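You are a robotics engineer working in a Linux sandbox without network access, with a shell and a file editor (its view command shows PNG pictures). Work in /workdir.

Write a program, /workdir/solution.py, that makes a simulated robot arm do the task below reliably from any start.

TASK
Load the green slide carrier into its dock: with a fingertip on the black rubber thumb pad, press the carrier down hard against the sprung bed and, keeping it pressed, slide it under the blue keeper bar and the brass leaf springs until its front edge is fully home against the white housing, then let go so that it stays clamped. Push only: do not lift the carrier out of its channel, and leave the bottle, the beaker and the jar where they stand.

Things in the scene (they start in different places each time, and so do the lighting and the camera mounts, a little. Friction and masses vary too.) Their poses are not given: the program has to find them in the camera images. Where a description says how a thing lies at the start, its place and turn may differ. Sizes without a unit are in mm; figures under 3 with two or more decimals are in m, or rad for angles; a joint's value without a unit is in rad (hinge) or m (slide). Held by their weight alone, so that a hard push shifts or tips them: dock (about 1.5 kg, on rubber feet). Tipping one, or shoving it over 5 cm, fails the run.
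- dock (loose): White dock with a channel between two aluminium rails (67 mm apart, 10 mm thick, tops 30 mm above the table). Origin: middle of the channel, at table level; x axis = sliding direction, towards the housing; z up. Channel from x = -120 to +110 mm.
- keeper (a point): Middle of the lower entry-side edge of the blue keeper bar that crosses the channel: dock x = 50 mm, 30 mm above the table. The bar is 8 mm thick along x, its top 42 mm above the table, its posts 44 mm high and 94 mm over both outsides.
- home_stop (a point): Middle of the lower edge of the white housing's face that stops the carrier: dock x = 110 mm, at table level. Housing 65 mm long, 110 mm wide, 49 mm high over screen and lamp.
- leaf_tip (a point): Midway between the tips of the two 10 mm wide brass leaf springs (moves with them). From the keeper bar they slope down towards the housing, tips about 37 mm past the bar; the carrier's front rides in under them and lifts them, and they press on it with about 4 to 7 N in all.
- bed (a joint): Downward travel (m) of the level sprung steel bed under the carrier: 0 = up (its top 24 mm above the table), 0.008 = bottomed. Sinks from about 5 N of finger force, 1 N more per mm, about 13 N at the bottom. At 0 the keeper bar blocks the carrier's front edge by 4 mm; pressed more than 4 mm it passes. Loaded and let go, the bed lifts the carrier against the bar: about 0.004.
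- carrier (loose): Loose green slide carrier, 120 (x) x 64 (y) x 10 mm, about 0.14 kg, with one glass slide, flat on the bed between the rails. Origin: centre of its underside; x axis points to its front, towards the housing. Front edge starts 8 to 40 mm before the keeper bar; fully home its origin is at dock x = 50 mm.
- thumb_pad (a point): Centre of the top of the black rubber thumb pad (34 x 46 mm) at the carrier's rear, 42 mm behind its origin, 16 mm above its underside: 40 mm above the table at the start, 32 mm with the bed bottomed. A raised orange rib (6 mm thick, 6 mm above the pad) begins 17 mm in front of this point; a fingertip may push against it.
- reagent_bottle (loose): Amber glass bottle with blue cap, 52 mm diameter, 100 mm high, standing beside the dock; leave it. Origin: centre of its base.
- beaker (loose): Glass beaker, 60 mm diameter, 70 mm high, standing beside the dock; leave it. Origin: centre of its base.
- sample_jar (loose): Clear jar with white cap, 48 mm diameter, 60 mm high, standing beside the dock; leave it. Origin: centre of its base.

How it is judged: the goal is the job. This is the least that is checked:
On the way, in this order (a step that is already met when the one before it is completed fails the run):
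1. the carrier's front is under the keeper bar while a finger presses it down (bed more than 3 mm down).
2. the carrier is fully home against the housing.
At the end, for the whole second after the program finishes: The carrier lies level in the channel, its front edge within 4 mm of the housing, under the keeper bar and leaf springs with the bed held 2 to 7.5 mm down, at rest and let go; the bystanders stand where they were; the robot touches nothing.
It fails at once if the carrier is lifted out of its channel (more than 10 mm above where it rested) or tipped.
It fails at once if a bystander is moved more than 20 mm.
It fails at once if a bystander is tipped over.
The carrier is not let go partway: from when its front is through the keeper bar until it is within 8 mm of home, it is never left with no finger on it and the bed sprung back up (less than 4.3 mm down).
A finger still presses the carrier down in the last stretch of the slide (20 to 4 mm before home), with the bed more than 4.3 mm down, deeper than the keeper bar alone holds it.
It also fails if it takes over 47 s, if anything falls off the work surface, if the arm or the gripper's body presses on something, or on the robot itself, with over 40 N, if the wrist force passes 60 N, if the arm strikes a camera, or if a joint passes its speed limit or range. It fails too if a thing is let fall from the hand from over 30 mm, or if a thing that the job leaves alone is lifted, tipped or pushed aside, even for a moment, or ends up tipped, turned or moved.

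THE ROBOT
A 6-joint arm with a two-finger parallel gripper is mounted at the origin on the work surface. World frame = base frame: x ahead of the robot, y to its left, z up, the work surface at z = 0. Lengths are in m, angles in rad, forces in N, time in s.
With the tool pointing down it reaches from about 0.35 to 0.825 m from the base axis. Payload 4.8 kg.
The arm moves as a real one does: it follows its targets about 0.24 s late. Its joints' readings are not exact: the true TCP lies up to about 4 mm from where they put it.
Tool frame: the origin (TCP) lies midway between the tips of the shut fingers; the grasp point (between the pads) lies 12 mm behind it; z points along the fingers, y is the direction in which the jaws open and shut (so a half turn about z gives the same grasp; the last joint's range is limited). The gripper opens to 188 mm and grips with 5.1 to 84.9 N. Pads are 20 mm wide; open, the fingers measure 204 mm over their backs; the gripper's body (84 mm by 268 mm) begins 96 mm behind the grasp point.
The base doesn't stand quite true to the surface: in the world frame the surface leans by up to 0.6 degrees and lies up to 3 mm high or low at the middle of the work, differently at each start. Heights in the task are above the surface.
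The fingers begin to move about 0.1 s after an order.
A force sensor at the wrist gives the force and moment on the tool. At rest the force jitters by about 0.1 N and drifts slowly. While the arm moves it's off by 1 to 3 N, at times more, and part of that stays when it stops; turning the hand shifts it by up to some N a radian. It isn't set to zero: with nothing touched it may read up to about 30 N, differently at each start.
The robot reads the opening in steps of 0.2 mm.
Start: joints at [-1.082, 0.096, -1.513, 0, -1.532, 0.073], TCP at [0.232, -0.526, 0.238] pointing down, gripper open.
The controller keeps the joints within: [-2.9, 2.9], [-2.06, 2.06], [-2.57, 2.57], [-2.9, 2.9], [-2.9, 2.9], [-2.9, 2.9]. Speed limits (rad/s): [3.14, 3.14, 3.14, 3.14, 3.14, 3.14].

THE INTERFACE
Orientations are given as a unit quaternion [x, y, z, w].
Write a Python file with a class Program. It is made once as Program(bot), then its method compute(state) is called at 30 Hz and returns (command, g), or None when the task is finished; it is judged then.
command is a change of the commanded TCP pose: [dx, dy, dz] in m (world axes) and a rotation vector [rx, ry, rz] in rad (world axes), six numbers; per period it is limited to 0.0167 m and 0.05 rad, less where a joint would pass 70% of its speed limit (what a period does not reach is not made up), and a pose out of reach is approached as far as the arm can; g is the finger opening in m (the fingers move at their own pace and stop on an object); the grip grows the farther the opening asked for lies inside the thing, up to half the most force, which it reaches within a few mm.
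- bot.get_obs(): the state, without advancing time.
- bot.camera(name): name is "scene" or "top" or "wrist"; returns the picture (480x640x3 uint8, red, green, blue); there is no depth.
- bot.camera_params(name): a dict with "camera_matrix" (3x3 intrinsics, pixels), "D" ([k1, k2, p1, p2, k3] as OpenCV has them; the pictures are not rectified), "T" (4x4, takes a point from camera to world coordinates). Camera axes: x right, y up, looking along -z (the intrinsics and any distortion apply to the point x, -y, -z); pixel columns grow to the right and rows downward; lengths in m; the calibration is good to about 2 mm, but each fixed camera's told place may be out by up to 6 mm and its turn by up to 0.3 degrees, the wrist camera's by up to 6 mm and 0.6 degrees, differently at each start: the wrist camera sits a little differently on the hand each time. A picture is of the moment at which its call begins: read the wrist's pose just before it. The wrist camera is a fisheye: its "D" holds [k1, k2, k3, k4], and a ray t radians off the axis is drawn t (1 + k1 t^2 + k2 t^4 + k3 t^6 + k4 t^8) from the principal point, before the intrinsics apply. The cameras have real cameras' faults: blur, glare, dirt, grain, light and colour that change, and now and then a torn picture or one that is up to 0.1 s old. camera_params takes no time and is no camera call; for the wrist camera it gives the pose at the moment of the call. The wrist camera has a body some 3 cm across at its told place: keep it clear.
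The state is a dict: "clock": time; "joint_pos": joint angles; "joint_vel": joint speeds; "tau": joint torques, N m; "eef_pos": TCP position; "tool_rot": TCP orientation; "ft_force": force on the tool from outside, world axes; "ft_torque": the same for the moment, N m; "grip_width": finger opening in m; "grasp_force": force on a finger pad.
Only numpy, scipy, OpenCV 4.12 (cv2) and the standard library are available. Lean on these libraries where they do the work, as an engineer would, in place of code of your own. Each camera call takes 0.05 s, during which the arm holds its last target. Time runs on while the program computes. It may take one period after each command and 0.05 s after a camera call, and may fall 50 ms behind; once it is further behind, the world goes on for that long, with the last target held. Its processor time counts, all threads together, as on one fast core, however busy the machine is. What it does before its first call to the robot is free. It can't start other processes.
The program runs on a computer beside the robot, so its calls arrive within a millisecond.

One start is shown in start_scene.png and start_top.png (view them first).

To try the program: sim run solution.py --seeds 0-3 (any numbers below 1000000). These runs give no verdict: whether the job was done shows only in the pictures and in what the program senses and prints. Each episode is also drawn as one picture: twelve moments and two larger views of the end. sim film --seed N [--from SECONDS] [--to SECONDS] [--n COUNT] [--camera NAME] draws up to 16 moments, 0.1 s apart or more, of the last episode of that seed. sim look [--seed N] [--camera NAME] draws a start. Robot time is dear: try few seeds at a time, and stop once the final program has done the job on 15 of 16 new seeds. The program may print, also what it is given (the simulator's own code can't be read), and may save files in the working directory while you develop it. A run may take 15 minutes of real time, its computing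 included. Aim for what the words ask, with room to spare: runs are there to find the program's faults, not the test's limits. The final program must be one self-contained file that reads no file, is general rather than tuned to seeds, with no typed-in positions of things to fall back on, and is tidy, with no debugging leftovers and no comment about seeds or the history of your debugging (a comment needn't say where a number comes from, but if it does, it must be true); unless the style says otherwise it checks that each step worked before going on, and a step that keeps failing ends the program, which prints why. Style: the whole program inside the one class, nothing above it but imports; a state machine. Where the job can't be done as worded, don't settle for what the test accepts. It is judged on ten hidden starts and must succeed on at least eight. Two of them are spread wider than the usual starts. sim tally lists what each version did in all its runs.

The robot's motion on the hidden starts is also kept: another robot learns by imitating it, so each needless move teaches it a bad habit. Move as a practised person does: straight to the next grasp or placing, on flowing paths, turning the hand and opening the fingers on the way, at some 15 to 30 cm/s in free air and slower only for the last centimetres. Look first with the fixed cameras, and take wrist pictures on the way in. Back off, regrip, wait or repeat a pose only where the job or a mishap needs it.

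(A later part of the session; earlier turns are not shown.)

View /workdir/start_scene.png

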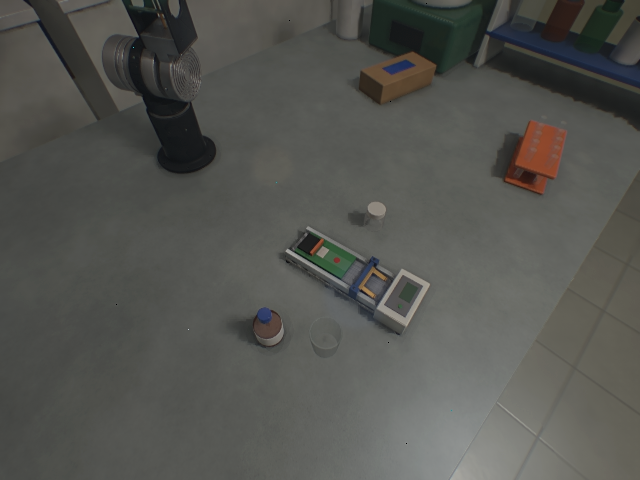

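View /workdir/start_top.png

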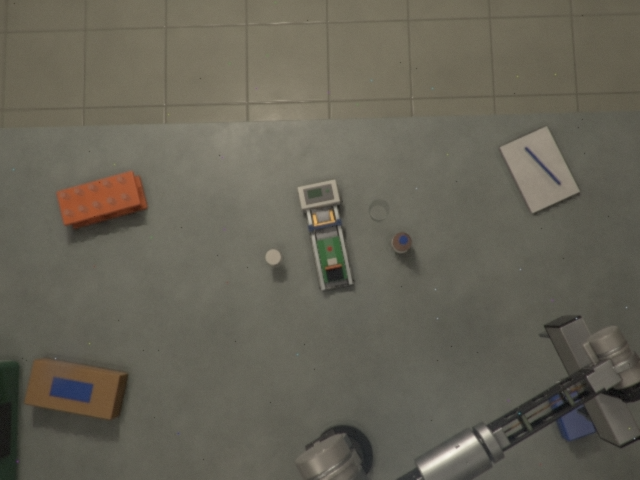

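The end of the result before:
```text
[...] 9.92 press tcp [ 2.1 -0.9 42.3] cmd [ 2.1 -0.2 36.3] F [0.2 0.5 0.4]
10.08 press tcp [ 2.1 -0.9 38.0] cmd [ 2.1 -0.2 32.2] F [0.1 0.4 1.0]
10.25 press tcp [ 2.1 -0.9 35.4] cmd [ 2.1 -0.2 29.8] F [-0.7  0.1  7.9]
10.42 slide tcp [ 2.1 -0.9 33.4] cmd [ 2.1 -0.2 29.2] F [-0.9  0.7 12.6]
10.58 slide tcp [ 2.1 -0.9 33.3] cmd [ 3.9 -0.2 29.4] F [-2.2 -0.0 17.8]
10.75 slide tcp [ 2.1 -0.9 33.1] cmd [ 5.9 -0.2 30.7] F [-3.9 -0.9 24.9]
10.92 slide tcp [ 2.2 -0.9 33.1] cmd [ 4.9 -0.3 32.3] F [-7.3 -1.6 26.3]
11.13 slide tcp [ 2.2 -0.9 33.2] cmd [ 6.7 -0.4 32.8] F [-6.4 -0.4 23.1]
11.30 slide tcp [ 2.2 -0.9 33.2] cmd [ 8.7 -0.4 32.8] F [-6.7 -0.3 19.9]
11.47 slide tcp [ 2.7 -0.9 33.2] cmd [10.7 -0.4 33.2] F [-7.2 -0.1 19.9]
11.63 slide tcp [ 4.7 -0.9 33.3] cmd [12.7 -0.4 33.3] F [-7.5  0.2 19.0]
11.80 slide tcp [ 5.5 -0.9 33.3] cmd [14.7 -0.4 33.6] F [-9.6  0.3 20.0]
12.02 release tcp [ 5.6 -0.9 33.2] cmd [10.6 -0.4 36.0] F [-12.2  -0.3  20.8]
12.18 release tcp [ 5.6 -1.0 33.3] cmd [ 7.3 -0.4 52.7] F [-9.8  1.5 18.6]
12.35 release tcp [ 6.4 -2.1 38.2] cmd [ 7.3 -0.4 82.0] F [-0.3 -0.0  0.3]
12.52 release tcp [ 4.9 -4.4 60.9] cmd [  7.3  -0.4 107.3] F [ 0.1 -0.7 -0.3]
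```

```bash
cd /workdir; cat solution.py; awk 'length>110' solution.py
```

```bash
cd /workdir; sim run solution.py --seeds 1000-1007
```

```text
import itertools
from collections import deque

import cv2
import numpy as np
from scipy.optimize import least_squares
from scipy.spatial.transform import Rotation


class Program:
    """Presses the slide carrier down with the shut fingertips and slides it home.

    States: survey -> approach -> press -> slide -> confirm -> release -> inspect.
    A dock pose is [x, y, z, yaw, s], s being the carrier's origin along the dock's x axis.
    """

    DT = 1 / 30
    UP = np.array([0.0, 0.0, 1.0])

    # Dock and carrier (m). Boxes are (centre, size); the rib's x counts from the carrier's origin.
    KEEPER = [((0.054, 0.0, 0.036), (0.008, 0.066, 0.012)),
              ((0.054, 0.040, 0.038), (0.017, 0.014, 0.012)),
              ((0.054, -0.040, 0.038), (0.017, 0.014, 0.012))]
    PANEL = [((0.1425, 0.0, 0.047), (0.044, 0.080, 0.0))]
    RIB = [((-0.022, 0.0, 0.043), (0.006, 0.048, 0.006))]
    CARRIER_TOP, CARRIER_FRONT, PAD_TOP = 0.034, 0.060, 0.040
    BED_TRAVEL, BED_CLAMPED = 0.008, 0.004
    TOUCH_X = -0.044                # where the fingertips go, from the carrier's origin
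    S_START, S_KEEPER, S_HOME = -0.034, -0.010, 0.050       # mid-range start, at the bar, home
    HOME_TOLERANCE = 0.0025
    FINGER = (0.020, 0.008)         # a fingertip's width and thickness

    # Motion (m, s)
    V_AIR, V_TOUCH, V_SLIDE, V_SEAT, V_LIFT = 0.28, 0.025, 0.06, 0.012, 0.18
    ACCEL = 0.6
    LAG_DELAY, LAG_TAU = 0.08, 0.15
    PICTURE_RANGES = (0.170, 0.130, 0.075)                  # from the fingertips to the pad
    LIFT = 0.08

    # Forces (N), and the gains that turn a force error into motion (m/N, m/s/N)
    F_TOUCH, F_BOTTOM, F_PRESS = 3.5, 13.0, 18.0
    F_SEAT, F_JAM, F_SIDE, F_BUMP, F_OVERLOAD = 4.0, 20.0, 1.5, 14.0, 45.0
    GAIN_P, GAIN_I, GAIN_SIDE = 0.00012, 0.0009, 0.0015

    MAX_RETRIES = 3
    TIME_LIMIT = 42.0

    def __init__(self, bot):
        self.bot = bot
        self.mount_error = np.zeros(4)      # wrist camera: shift along its own axes, and roll
        self.dock = None
        self.target = None                  # commanded TCP position
        self.attitude = None                # commanded TCP orientation
        self.offset = np.zeros(3)           # where the arm settles, less its target
        self.history = deque(maxlen=8)      # recent times and targets
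        self.forces = deque(maxlen=2)
        self.free_forces = deque(maxlen=12)
        self.tare = np.zeros(3)
        self.retries = 0
        self.failure = None
        self.enter(self.survey)

    # ------------------------------------------------------------------ state machine

    def compute(self, state):
        if self.state is None:
            return None
        self.sense(state)
        if self.state in (self.press, self.slide, self.confirm):
            if np.linalg.norm(self.force) > self.F_OVERLOAD:
                self.let_go("the force on the fingers is too high")
            elif self.clock > self.TIME_LIMIT:
                self.let_go("out of time")
        target, attitude = self.target.copy(), self.attitude
        self.ticks += 1
        self.state()
        if self.state is None:
            return None
        turn = (self.attitude * attitude.inv()).as_rotvec()
        opening = state["grip_width"] if self.state == self.survey else 0.0
        return np.r_[self.target - target, turn], opening

    def enter(self, state):
        self.state, self.ticks = state, 0

    def stop(self, reason):
        print(f"Gave up at {self.clock:.1f} s: {reason}.")
        self.state = None

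    def may_retry(self):
        self.retries += 1
        return self.retries <= self.MAX_RETRIES and self.clock < self.TIME_LIMIT - 6

    def sense(self, state):
        """Reads the sensors and runs a model of the arm's lag behind its target."""
        self.tcp = np.array(state["eef_pos"])
        if self.target is None:
            self.target, self.lagged = self.tcp.copy(), self.tcp.copy()
            self.attitude = Rotation.from_quat(state["tool_rot"])
            self.clock = state["clock"]
        elapsed, self.clock = state["clock"] - self.clock, state["clock"]
        self.history.append(np.r_[self.clock, self.target])
        times, *axes = np.array(self.history).T
        when = self.clock - self.LAG_DELAY - elapsed / 2
        delayed = np.array([np.interp(when, times, axis) for axis in axes])
        self.lagged += (delayed - self.lagged) * (1 - np.exp(-elapsed / self.LAG_TAU))

        self.forces.append(np.array(state["ft_force"]))
        self.force = np.mean(self.forces, axis=0) - self.tare
        if self.dock is not None:
            self.along, self.across, _ = self.dock_axes(self.dock).T

    def zero_force(self):
        """Follows the wrist sensor's reading while nothing is touched."""
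        self.free_forces.append(self.forces[-1])
        self.tare = np.median(self.free_forces, axis=0)
        self.force = np.mean(self.forces, axis=0) - self.tare

    def survey(self):
        """Finds the dock with a fixed camera and checks the wrist camera's mount."""
        self.dock = self.search_dock("top" if self.ticks % 2 else "scene")
        if self.dock is not None:
            self.calibrate_wrist()
            self.begin_approach()
        elif self.ticks >= 12:
            self.stop("neither fixed camera shows the dock with its carrier")

    def begin_approach(self):
        self.origin, self.start_attitude = self.target + self.offset, self.attitude
        self.aim = self.dock.copy()
        self.progress = self.speed = 0.0
        self.fixes, self.pictures, self.confirmed = [], 0, False
        self.enter(self.approach)

    def approach(self):
        """Swings in over the bystanders and down to the pad, refining the aim on the way."""
        self.zero_force()
        if np.linalg.norm(self.force) > self.F_BUMP:
            self.target = self.lagged.copy()
            return self.let_go("the hand met something on its way to the pad")
        distance = np.linalg.norm(self.tcp - self.touch_point(self.dock))
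        due = sum(distance < limit for limit in self.PICTURE_RANGES)
        if self.pictures < due or (self.pictures >= 2 and not self.confirmed):
            self.refine_dock()
        if not self.confirmed and (self.pictures > 20 or self.ticks > 300):
            return self.stop("the wrist camera does not confirm where the thumb pad is")

        self.aim += 0.25 * (self.dock - self.aim)
        self.offset += 0.12 * (self.tcp - self.lagged - self.offset)
        points, lengths = self.approach_path()
        left = (1 - self.progress) * lengths[-1]
        self.speed = min(self.V_AIR, self.speed + self.ACCEL * self.DT, self.V_TOUCH + 2.4 * left)
        if left < 0.04 and not self.confirmed:
            self.speed = 0.0
        self.progress = min(1.0, self.progress + self.speed * self.DT / lengths[-1])
        point = [np.interp(self.progress * lengths[-1], lengths, axis) for axis in points.T]
        self.target = point - self.offset

        facing = Rotation.from_euler("xz", [np.pi, self.aim[3]])
        share = min(1.0, self.progress / 0.8)
        turn = (facing * self.start_attitude.inv()).as_rotvec() * share ** 2 * (3 - 2 * share)
        self.attitude = Rotation.from_rotvec(turn) * self.start_attitude

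        if self.progress >= 1.0:
            self.bottom = None
            self.enter(self.press)

    def approach_path(self):
        """A Bezier curve that ends in a vertical drop to just above the pad, and its arc length."""
        end = self.touch_point(self.aim) + 0.006 * self.UP
        over = np.r_[end[:2], self.origin[2]]
        middle = (self.origin + over) / 2
        if np.linalg.norm(over - self.origin) > 0.2:        # a long swing keeps clear of the base
            middle[:2] *= max(1.0, 0.45 / np.linalg.norm(middle[:2]))
        foot = end + min(0.04, (over[2] - end[2]) / 2) * self.UP
        u = np.linspace(0, 1, 60)[:, None]
        curve = ((1 - u) ** 3 * self.origin + 3 * u * (1 - u) ** 2 * middle
                 + 3 * u ** 2 * (1 - u) * over + u ** 3 * foot)
        points = np.vstack([curve, end])
        return points, np.r_[0, np.cumsum(np.linalg.norm(np.diff(points, axis=0), axis=1))]

    def press(self):
        """Lowers onto the pad until it is felt, then presses the bed down to its stop."""
        if self.bottom is None:
            height = self.tcp[2] - self.touch_point(self.dock)[2]
            if height > 0.010:
                self.zero_force()
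            elif self.force[2] > self.F_TOUCH:
                self.bottom = self.tcp[2] - self.BED_TRAVEL + self.rest_depth(self.dock)
                self.last_pressure = self.force[2]
            elif height < -0.012:
                return self.let_go("the thumb pad is not where it was seen", final=False)
            self.target[2] -= self.V_TOUCH * self.DT
            return
        self.keep_pressed()
        if self.bed_is_down() and self.force[2] > self.F_BOTTOM - 2:
            self.begin_slide()
        elif self.ticks > 120:
            self.let_go("the bed does not sink under the finger", final=False)

    def bed_is_down(self):
        """Judged by depth; by force as well, since the touch is felt a little late."""
        gap = self.tcp[2] - self.bottom
        return gap < 0.0015 or (gap < 0.004 and self.force[2] > self.F_BOTTOM + 2)

    def keep_pressed(self):
        """PI control of the downward force; gives way sideways to follow the channel."""
        pressure, side = self.force[2], self.force @ self.across
        self.target[2] += (self.GAIN_P * (pressure - self.last_pressure)
                           + self.GAIN_I * (pressure - self.F_PRESS) * self.DT)
        self.last_pressure = pressure
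        excess = side - np.clip(side, -self.F_SIDE, self.F_SIDE)
        self.target += self.across * self.GAIN_SIDE * excess * self.DT

    def begin_slide(self):
        self.speed = 0.0
        self.goal = self.tcp @ self.along + self.S_HOME - self.dock[4]
        self.drag = deque(maxlen=15)
        self.enter(self.slide)

    def slide(self):
        """Slides the pressed carrier along the channel until the housing is felt."""
        self.keep_pressed()
        if self.force[2] > self.F_BOTTOM + 2 and self.bed_is_down():
            self.bottom += 0.2 * (self.tcp[2] - self.bottom)        # follows a leaning table
        left = self.goal - self.tcp @ self.along
        coming = (self.target - self.lagged) @ self.along
        wanted = min(self.V_SLIDE, self.V_SEAT + 3.0 * max(0.0, left - coming - 0.004))
        self.speed = min(wanted if self.bed_is_down() else 0.0, self.speed + 0.2 * self.DT)
        self.target += self.along * self.speed * self.DT

        resistance = -self.force @ self.along
        if left > 0.004 or self.ticks < 12:
            self.drag.append(resistance)
        seated = left <= 0.004 and resistance > np.median(self.drag) + self.F_SEAT
        if seated or resistance > self.F_JAM or left < -0.012 or self.ticks > 210:
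            self.target -= self.along * coming      # cancel the motion that is still to come
            self.enter(self.confirm)

    def confirm(self):
        """Still pressing, checks in a wrist picture that the carrier is home; if not, slides on."""
        self.keep_pressed()
        guess = self.dock.copy()
        guess[4] = min(self.S_HOME, self.S_HOME - self.goal + self.tcp @ self.along)
        fix, _ = self.fit_dock(self.take_picture("wrist"), guess, 0.020, self.BED_TRAVEL)
        if fix is None and self.ticks < 3:
            return
        self.dock[4] = guess[4] if fix is None else fix[4]
        if self.dock[4] > self.S_HOME - self.HOME_TOLERANCE:
            self.let_go()
        elif self.may_retry():
            self.begin_slide()
        else:
            self.let_go("the carrier sticks short of the housing")

    def let_go(self, failure=None, final=True):
        """Starts the lift. A failure ends the program afterwards if it is final or keeps coming."""
        if failure and (final or not self.may_retry()):
            self.failure = failure
        self.speed = 0.0
        self.lift_to = self.target[2] + self.LIFT
        self.enter(self.release)

    def release(self):
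        """Takes the forward strain out of the arm while lifting straight off the pad."""
        if self.ticks == 1:
            self.strain = max(0.0, (self.target + self.offset - self.tcp) @ self.along - 0.002)
        if self.ticks <= 5:
            self.target -= self.along * min(self.strain / 5, 0.008)
        left = self.lift_to - self.target[2]
        self.speed = min(self.V_LIFT, self.speed + self.ACCEL * self.DT, np.sqrt(2 * self.ACCEL * left))
        self.target[2] += min(self.speed * self.DT, left)
        if self.lift_to - self.target[2] < 1e-4:
            self.enter(self.inspect)

    def inspect(self):
        """Checks that the carrier has stayed home; if not, goes down to it again."""
        if self.failure:
            return self.stop(self.failure)
        fix, _ = self.fit_dock(self.take_picture("wrist"), self.dock, 0.025, self.rest_depth(self.dock))
        if fix is not None and fix[4] > self.S_HOME - self.HOME_TOLERANCE:
            print(f"Carrier loaded at {self.clock:.1f} s.")
            self.state = None
        elif fix is not None and self.ticks >= 6:
            self.dock = fix
            if self.may_retry():
                self.begin_approach()
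            else:
                self.stop("the carrier does not stay home")
        elif self.ticks >= 12:
            self.stop("the wrist camera does not show whether the carrier is home")

    # ------------------------------------------------------------------ geometry

    @staticmethod
    def dock_axes(dock):
        c, s = np.cos(dock[3]), np.sin(dock[3])
        return np.array([[c, -s, 0.0], [s, c, 0.0], [0.0, 0.0, 1.0]])

    def to_world(self, dock, points):
        return np.asarray(points) @ self.dock_axes(dock).T + dock[:3]

    def rest_depth(self, dock):
        """How far the bed is down with no finger on the carrier."""
        return self.BED_CLAMPED if dock[4] > self.S_KEEPER else 0.0

    def touch_point(self, dock):
        return self.to_world(dock, [dock[4] + self.TOUCH_X, 0.0, self.PAD_TOP - self.rest_depth(dock)])

    @staticmethod
    def corners(centre, size):
        return np.array(list(itertools.product((-0.5, 0.5), repeat=3))) * size + centre

    # ------------------------------------------------------------------ vision

    def take_picture(self, name):
        state, params = self.bot.get_obs(), self.bot.camera_params(name)
        image = cv2.medianBlur(self.bot.camera(name), 3)
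        return {"image": image, "state": state, "fisheye": name == "wrist",
                "balance": 1 / np.maximum(np.median(image[40:260:8, 120:520:8], axis=(0, 1)), 1),
                "K": np.array(params["camera_matrix"], float),
                "D": np.array(params["D"], float), "T": np.array(params["T"], float)}

    def project(self, view, points, mount_error=None):
        """World points to pixels."""
        local = (np.reshape(points, (-1, 3)) - view["T"][:3, 3]) @ view["T"][:3, :3] * [1, -1, -1]
        local = np.ascontiguousarray(local).reshape(-1, 1, 3)
        if view["fisheye"]:
            error = self.mount_error if mount_error is None else mount_error
            pixels, _ = cv2.fisheye.projectPoints(local, error[3] * self.UP, error[:3].copy(),
                                                  view["K"], view["D"])
        else:
            pixels, _ = cv2.projectPoints(local, np.zeros(3), np.zeros(3), view["K"], view["D"])
        return pixels.reshape(-1, 2)

    @staticmethod
    def colour(view, name, window=np.s_[:, :]):
        """How strongly each pixel shows a colour, with the table taken as neutral grey."""
        r, g, b = cv2.split((view["image"][window] * view["balance"]).astype(np.float32))
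        total = r + g + b + 0.3
        if name == "dark":
            return -np.log(total)
        excess = {"green": g - np.maximum(r, b), "blue": b - r, "orange": r - np.maximum(g, b)}[name]
        return np.maximum(excess / total, 0)

    def match(self, view, colour, solids, border, reach, whole=None):
        """Looks for the outline of convex solids of one colour near where they should appear.

        Returns the shift in pixels and the correlation. border and reach are in pixels.
        whole is given when the solids are just the end of something longer.
        """
        outlines = [self.project(view, solid) for solid in solids]
        low = np.floor(np.min(outlines, axis=(0, 1))).astype(int) - border
        high = np.ceil(np.max(outlines, axis=(0, 1))).astype(int) + border + 1
        first = np.maximum(low - reach, 0)
        last = np.minimum(high + reach, view["image"].shape[1::-1])
        if np.any(last - first < high - low + 2):
            return np.zeros(2), 0.0

        def paint(parts):
            fine = np.zeros(4 * (high - low)[::-1], np.uint8)
            for part in parts:
                pixels = np.round(4 * (self.project(view, part) - low) + 1.5).astype(np.int32)
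                cv2.fillConvexPoly(fine, cv2.convexHull(pixels), 1)
            return cv2.resize(fine.astype(np.float32), None, fx=0.25, fy=0.25,
                              interpolation=cv2.INTER_AREA)

        disc = cv2.getStructuringElement(cv2.MORPH_ELLIPSE, (2 * border + 1,) * 2)
        mask = cv2.dilate(np.round(paint(solids)), disc)
        template = cv2.GaussianBlur(paint(whole or solids), (0, 0), 0.8)
        patch = self.colour(view, colour, np.s_[first[1]:last[1], first[0]:last[0]])

        # Correlation under the mask; the floor on the variance keeps blank patches from scoring.
        count = mask.sum()
        template = (template - (template * mask).sum() / count) * mask
        mean = cv2.matchTemplate(patch, mask, cv2.TM_CCORR) / count
        variance = cv2.matchTemplate(patch ** 2, mask, cv2.TM_CCORR) / count - mean ** 2
        scores = cv2.matchTemplate(patch, template, cv2.TM_CCORR) / np.sqrt(
            (np.maximum(variance, 0) + 1e-4) * count * (template ** 2).sum())
        _, score, _, (col, row) = cv2.minMaxLoc(scores)
        if not (0 < col < scores.shape[1] - 1 and 0 < row < scores.shape[0] - 1):
            return np.zeros(2), 0.0
        peak = [(a - c) / (2 * (a - 2 * b + c) - 1e-9)
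                for a, b, c in (scores[row, col - 1:col + 2], scores[row - 1:row + 2, col])]
        return first + [col, row] + np.array(peak) - low, score

    def fit_dock(self, view, guess, reach, sunk=0.0):
        """Fits the dock pose to the keeper bar, the housing's panel and the carrier's rib.

        Returns (pose, score), or (None, 0) unless they are seen where a dock would have them.
        A wrist picture may lack the panel, which lies at the edge of its view.
        """
        parts = (("blue", self.KEEPER, 0), ("dark", self.PANEL, 0), ("orange", self.RIB, 1))

        def place(dock, points, on_carrier):
            return self.to_world(dock, points + on_carrier * np.array([dock[4], 0.0, -sunk]))

        def marks(dock):
            return self.project(view, [place(dock, boxes[0][0], moves) for _, boxes, moves in parts])

        scale = view["K"][0, 0] / np.linalg.norm(view["T"][:3, 3] - guess[:3])      # pixels per metre
        border = max(2, round(0.006 * scale))
        found = [self.match(view, colour, [place(guess, self.corners(*box), moves) for box in boxes],
                            border, int(reach * scale) + 2) for colour, boxes, moves in parts]
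        scores = np.array([score for _, score in found])
        used = np.array([True, scores[1] > 0.6 or not view["fisheye"], True])
        if scores[used].min() < 0.5:
            return None, 0.0
        seen = marks(guess) + [shift for shift, _ in found]

        def residuals(dock):
            return np.r_[(marks(dock) - seen)[used].ravel() / 0.7, (dock[2] - guess[2]) / 0.005]

        fit = least_squares(residuals, guess, method="lm", x_scale=0.01, ftol=1e-4, xtol=1e-5)
        if fit.cost > 8 or not -0.070 < fit.x[4] < self.S_HOME + 0.006:
            return None, 0.0
        return fit.x, scores[used].min()

    def search_dock(self, name):
        """Tries every carrier-sized green patch within reach, facing each of its four ways."""
        view = self.take_picture(name)
        green = (cv2.blur(self.colour(view, "green"), (3, 3)) > 0.035).astype(np.uint8)
        green = cv2.morphologyEx(green, cv2.MORPH_CLOSE, np.ones((5, 5), np.uint8))
        best, best_score = None, 0.0
        for contour in cv2.findContours(green, cv2.RETR_EXTERNAL, cv2.CHAIN_APPROX_SIMPLE)[0]:
            if cv2.contourArea(contour) < 100:
                continue
            flat = cv2.undistortPoints(contour.astype(float), view["K"], view["D"]).reshape(-1, 2)
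            rays = np.c_[flat, np.ones(len(flat))] * [1, -1, -1] @ view["T"][:3, :3].T
            eye = view["T"][:3, 3]
            outline = eye + rays * ((self.CARRIER_TOP - eye[2]) / rays[:, 2:])
            centre, size, angle = cv2.minAreaRect(outline[:, :2].astype(np.float32))
            if not (0.04 < min(size) and max(size) < 0.15 and 0.25 < np.hypot(*centre) < 0.9):
                continue
            for quarter in range(4):
                yaw = (np.radians(angle + 90 * quarter) + np.pi) % (2 * np.pi) - np.pi
                dock = np.array([*centre, 0.0, yaw, self.S_START])
                shift = size[quarter % 2] / 2 - self.CARRIER_FRONT - self.S_START
                dock[:3] = self.to_world(dock, [shift, 0.0, 0.0])
                for reach in (0.035, 0.010):
                    dock, score = self.fit_dock(view, dock, reach)
                    if dock is None:
                        break
                if score > best_score:
                    best, best_score = dock, score
        return best

    def calibrate_wrist(self):
        """Measures the wrist camera's mounting error on the open fingertips; two pictures must agree."""
        earlier = []
        for _ in range(5):
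            view = self.take_picture("wrist")
            state = view["state"]
            hand = Rotation.from_quat(state["tool_rot"])
            half = (state["grip_width"] + self.FINGER[1]) / 2
            tips, fingers = ([hand.apply(self.corners((0, side * half, -length / 2), (*self.FINGER, length)))
                              + state["eef_pos"] for side in (-1, 1)] for length in (0.020, 0.070))
            found = [self.match(view, "dark", [tip], 5, 16, [finger]) for tip, finger in zip(tips, fingers)]
            if min(score for _, score in found) < 0.6:
                continue
            centres = np.mean(tips, axis=1)
            seen = self.project(view, centres) + [shift for shift, _ in found]
            error = least_squares(
                lambda e: np.r_[(self.project(view, centres, e) - seen).ravel(),
                                e / [0.005, 0.005, 0.003, 0.006]], np.zeros(4), method="lm").x
            if np.abs(error[:3]).max() < 0.012:
                if any(np.linalg.norm((error - other)[:3]) < 0.0015 for other in earlier):
                    self.mount_error = error
                    return
                earlier.append(error)
        print("Fingertips not found in the wrist picture; using the camera's told mount.")

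    def refine_dock(self):
        """Takes a wrist picture; its fit counts once it agrees with another, as a stale one won't."""
        self.pictures += 1
        fix, _ = self.fit_dock(self.take_picture("wrist"), self.dock, 0.030, self.rest_depth(self.dock))
        if fix is None:
            return
        for earlier in reversed(self.fixes):
            if np.linalg.norm(self.touch_point(fix) - self.touch_point(earlier)) < 0.004:
                self.dock, self.confirmed = (fix + earlier) / 2, True
                break
        self.fixes.append(fix)
```

```text
seed 1000: ran (9.4 s)
  peaks (forces smoothed over 0.04 s; joint_speed as a share of its limit): {'wrist_N': 28.63, 'joint_speed': 0.21}
  printed:
    Carrier loaded at 8.1 s.
seed 1001: ran (8.93 s)
  peaks (forces smoothed over 0.04 s; joint_speed as a share of its limit): {'wrist_N': 31.04, 'joint_speed': 0.22}
  printed:
    Carrier loaded at 7.6 s.
seed 1002: ran (8.83 s)
  peaks (forces smoothed over 0.04 s; joint_speed as a share of its limit): {'wrist_N': 29.88, 'joint_speed': 0.18}
  printed:
    Carrier loaded at 7.5 s.
seed 1003: ran (8.73 s)
  peaks (forces smoothed over 0.04 s; joint_speed as a share of its limit): {'wrist_N': 30.67, 'joint_speed': 0.18}
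  printed:
    Carrier loaded at 7.4 s.
seed 1004: ran (8.47 s)
  peaks (forces smoothed over 0.04 s; joint_speed as a share of its limit): {'wrist_N': 27.31, 'joint_speed': 0.18}
  printed:
    Carrier loaded at 7.1 s.
seed 1005: ran (9.47 s)
  peaks (forces smoothed over 0.04 s; joint_speed as a share of its limit): {'wrist_N': 25.54, 'joint_speed': 0.21}
  printed:
    Carrier loaded at 8.1 s.
seed 1006: ran (9.17 s)
  peaks (forces smoothed over 0.04 s; joint_speed as a share of its limit): {'wrist_N': 29.21, 'joint_speed': 0.2}
  printed:
    Carrier loaded at 7.8 s.
seed 1007: ran (9.57 s)
  peaks (forces smoothed over 0.04 s; joint_speed as a share of its limit): {'wrist_N': 29.23, 'joint_speed': 0.2}
  printed:
    Carrier loaded at 8.2 s.
seed 1000 drawn, picture: /workdir/pics/film_19_1000.png
seed 1001 drawn, picture: /workdir/pics/film_19_1001.png
seed 1002 drawn, picture: /workdir/pics/film_19_1002.png
seed 1003 drawn, picture: /workdir/pics/film_19_1003.png
seed 1004 drawn, picture: /workdir/pics/film_19_1004.png
seed 1005 drawn, picture: /workdir/pics/film_19_1005.png
seed 1006 drawn, picture: /workdir/pics/film_19_1006.png
seed 1007 drawn, picture: /workdir/pics/film_19_1007.png
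8 run
```

```bash
cd /workdir; sim run solution.py --seeds 52000-52007 | grep -v drawn; python3 -c "
import cv2,numpy as np,glob
fs=sorted(glob.glob('pics/film_*_100?.png'))+sorted(glob.glob('pics/film_*_5200?.png'))
I=[cv2.resize(cv2.imread(f)[745:965,140:460],None,fx=1.5,fy=1.5,interpolation=cv2.INTER_CUBIC) for f in fs]
cv2.imwrite('m.png',np.vstack([np.hstack(I[k:k+4]) for k in range(0,16,4)]))
print(fs[-1])
"; sim film --seed 52003 --from 2.8 --to 8 --n 16 --camera wrist; sim tally
```

View /workdir/m.png

```text
seed 52000: ran (9.23 s)
  peaks (forces smoothed over 0.04 s; joint_speed as a share of its limit): {'wrist_N': 25.02, 'joint_speed': 0.2}
  printed:
    Carrier loaded at 7.9 s.
seed 52001: ran (9.67 s)
  peaks (forces smoothed over 0.04 s; joint_speed as a share of its limit): {'wrist_N': 30.02, 'joint_speed': 0.21}
  printed:
    Carrier loaded at 8.3 s.
seed 52002: ran (9.3 s)
  peaks (forces smoothed over 0.04 s; joint_speed as a share of its limit): {'wrist_N': 26.12, 'joint_speed': 0.2}
  printed:
    Carrier loaded at 8.0 s.
seed 52003: ran (9.07 s)
  peaks (forces smoothed over 0.04 s; joint_speed as a share of its limit): {'wrist_N': 24.69, 'joint_speed': 0.18}
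  printed:
    Carrier loaded at 7.7 s.
seed 52004: ran (9.07 s)
  peaks (forces smoothed over 0.04 s; joint_speed as a share of its limit): {'wrist_N': 23.93, 'joint_speed': 0.26}
  printed:
    Carrier loaded at 7.7 s.
seed 52005: ran (9.2 s)
  peaks (forces smoothed over 0.04 s; joint_speed as a share of its limit): {'wrist_N': 26.05, 'joint_speed': 0.2}
  printed:
    Carrier loaded at 7.8 s.
seed 52006: ran (9.2 s)
  peaks (forces smoothed over 0.04 s; joint_speed as a share of its limit): {'wrist_N': 28.33, 'joint_speed': 0.21}
  printed:
    Carrier loaded at 7.8 s.
seed 52007: ran (8.3 s)
  peaks (forces smoothed over 0.04 s; joint_speed as a share of its limit): {'wrist_N': 27.63, 'joint_speed': 0.3}
  printed:
    Carrier loaded at 7.0 s.
8 run
pics/film_27_52007.png
picture: /workdir/pics/part_0_52003.png
version 1, probe.py: 1 runs, on seeds 1; peak wrist force 2 N, highest fall 0 mm, largest shift of a thing to be left alone 0 mm
version 2, probe.py: 2 runs, on seeds 1-2; peak wrist force 6 N, highest fall 0 mm, largest shift of a thing to be left alone 0 mm
version 3, dbg.py: 1 runs, on seeds 2; peak wrist force 36 N, highest fall 0 mm, largest shift of a thing to be left alone 0 mm
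version 4, dbg.py: 5 runs, on seeds 1,9-12; peak wrist force 32 N, highest fall 0 mm, largest shift of a thing to be left alone 0 mm
version 5, fa.py: 1 runs, on seeds 14; peak wrist force 31 N, highest fall 0 mm, largest shift of a thing to be left alone 0 mm
version 6, fb.py: 1 runs, on seeds 15; peak wrist force 26 N, highest fall 0 mm, largest shift of a thing to be left alone 0 mm
version 7, solution.py as it stands: 16 runs, on seeds 1000-1007,52000-52007; peak wrist force 31 N, highest fall 0 mm, largest shift of a thing to be left alone 0 mm
```

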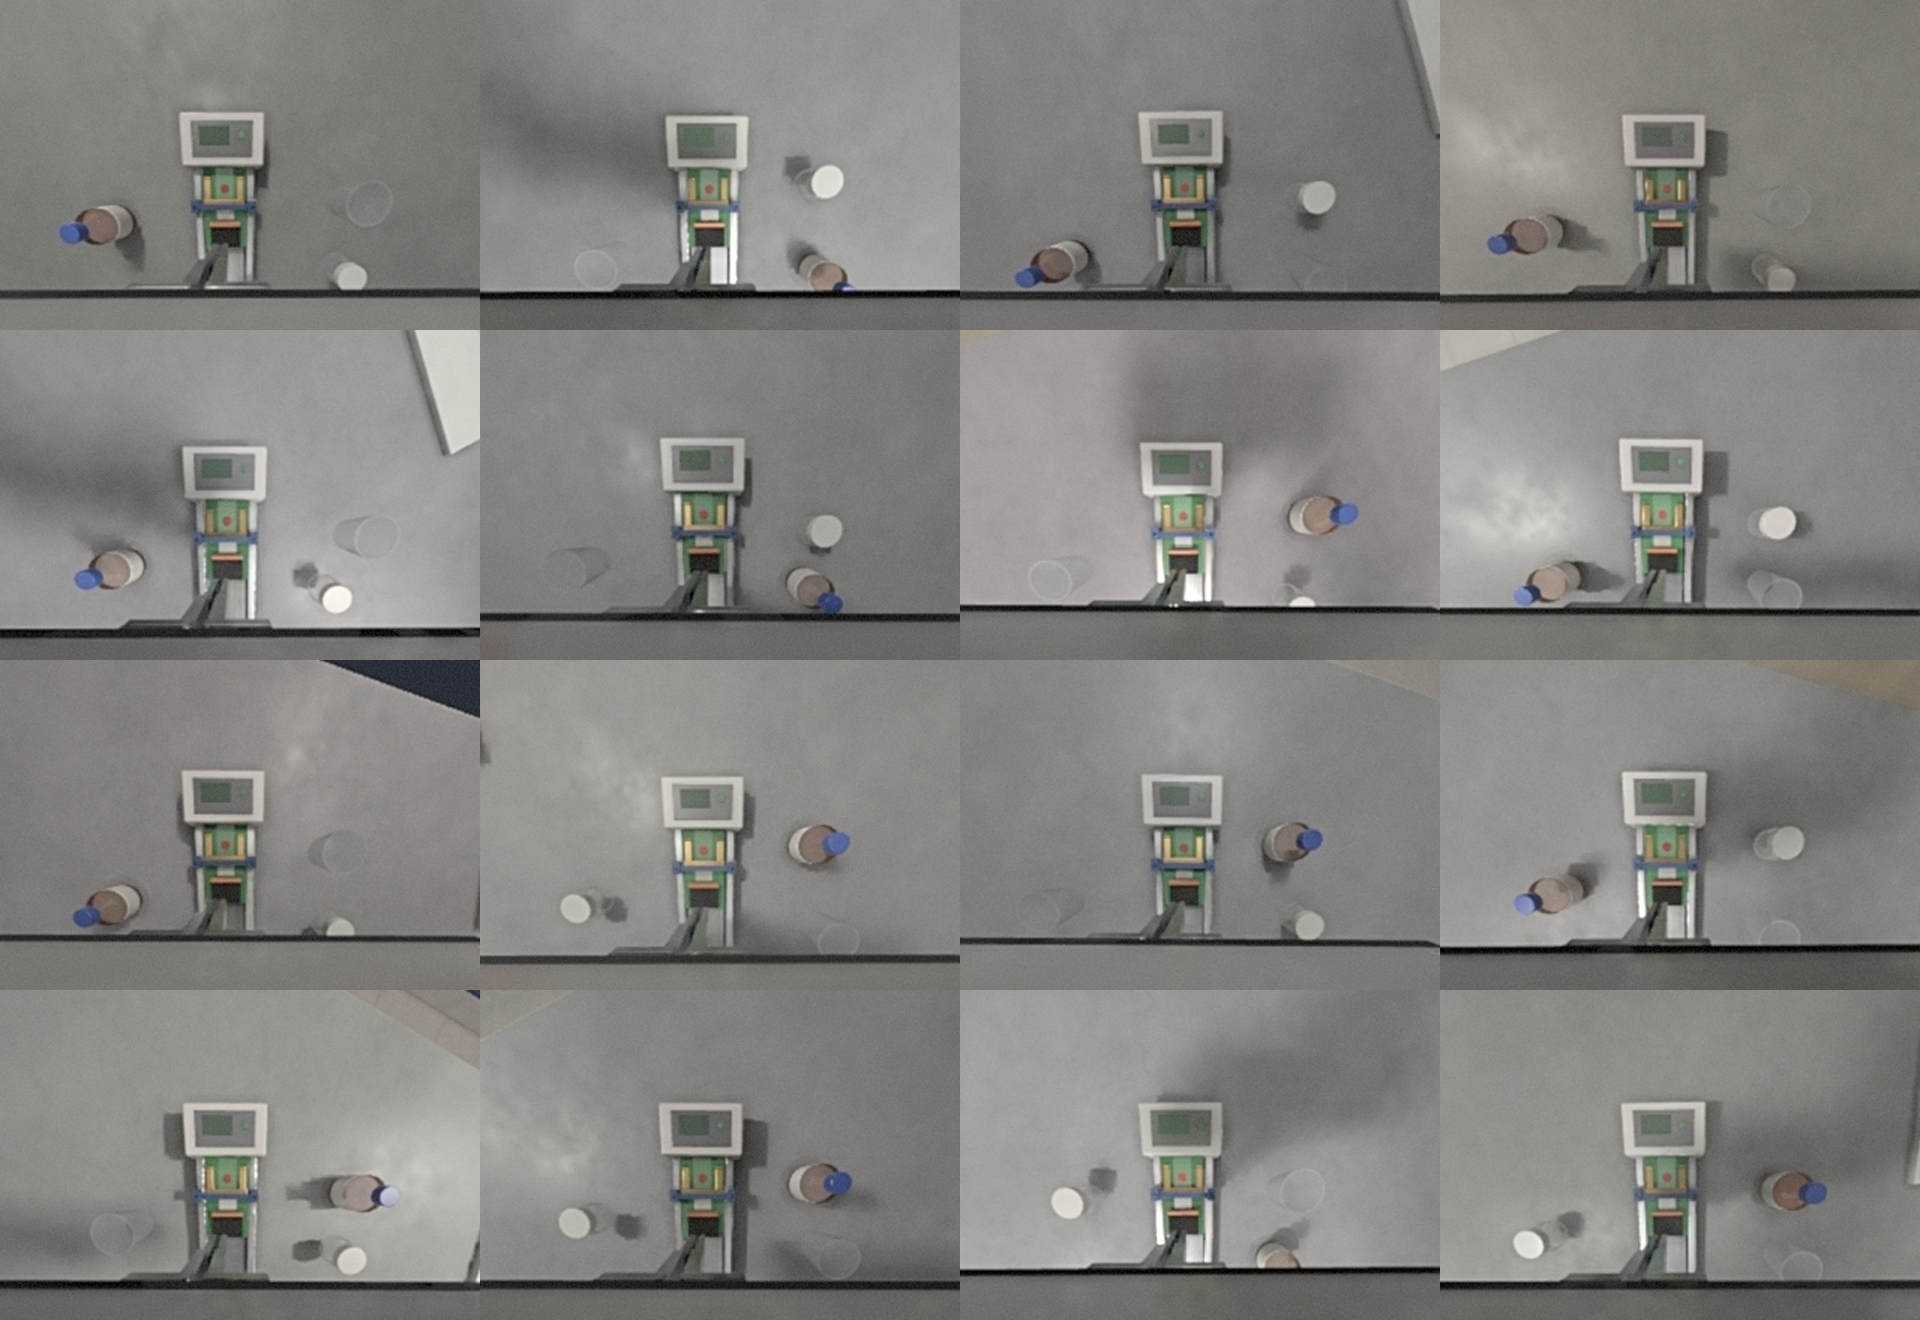

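View /workdir/pics/part_0_52003.png

```bash
cd /workdir; rm -rf dbg.py fa.py fb.py probe.py mk.py off.py pl.py sm.py v.py v2.py vw.py m.png m2.png lk data __pycache__; ls
```

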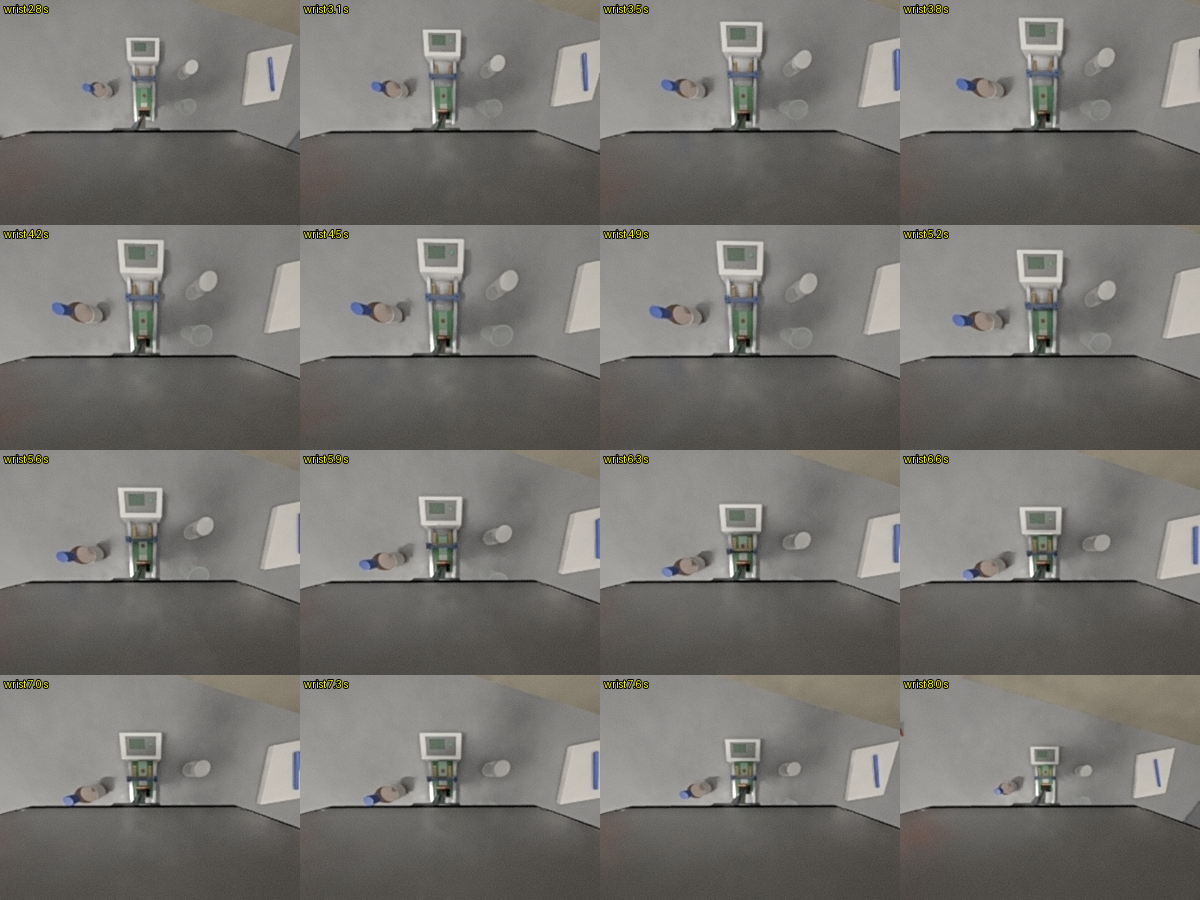

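```text
pics
solution.py
start_scene.png
start_top.png
```

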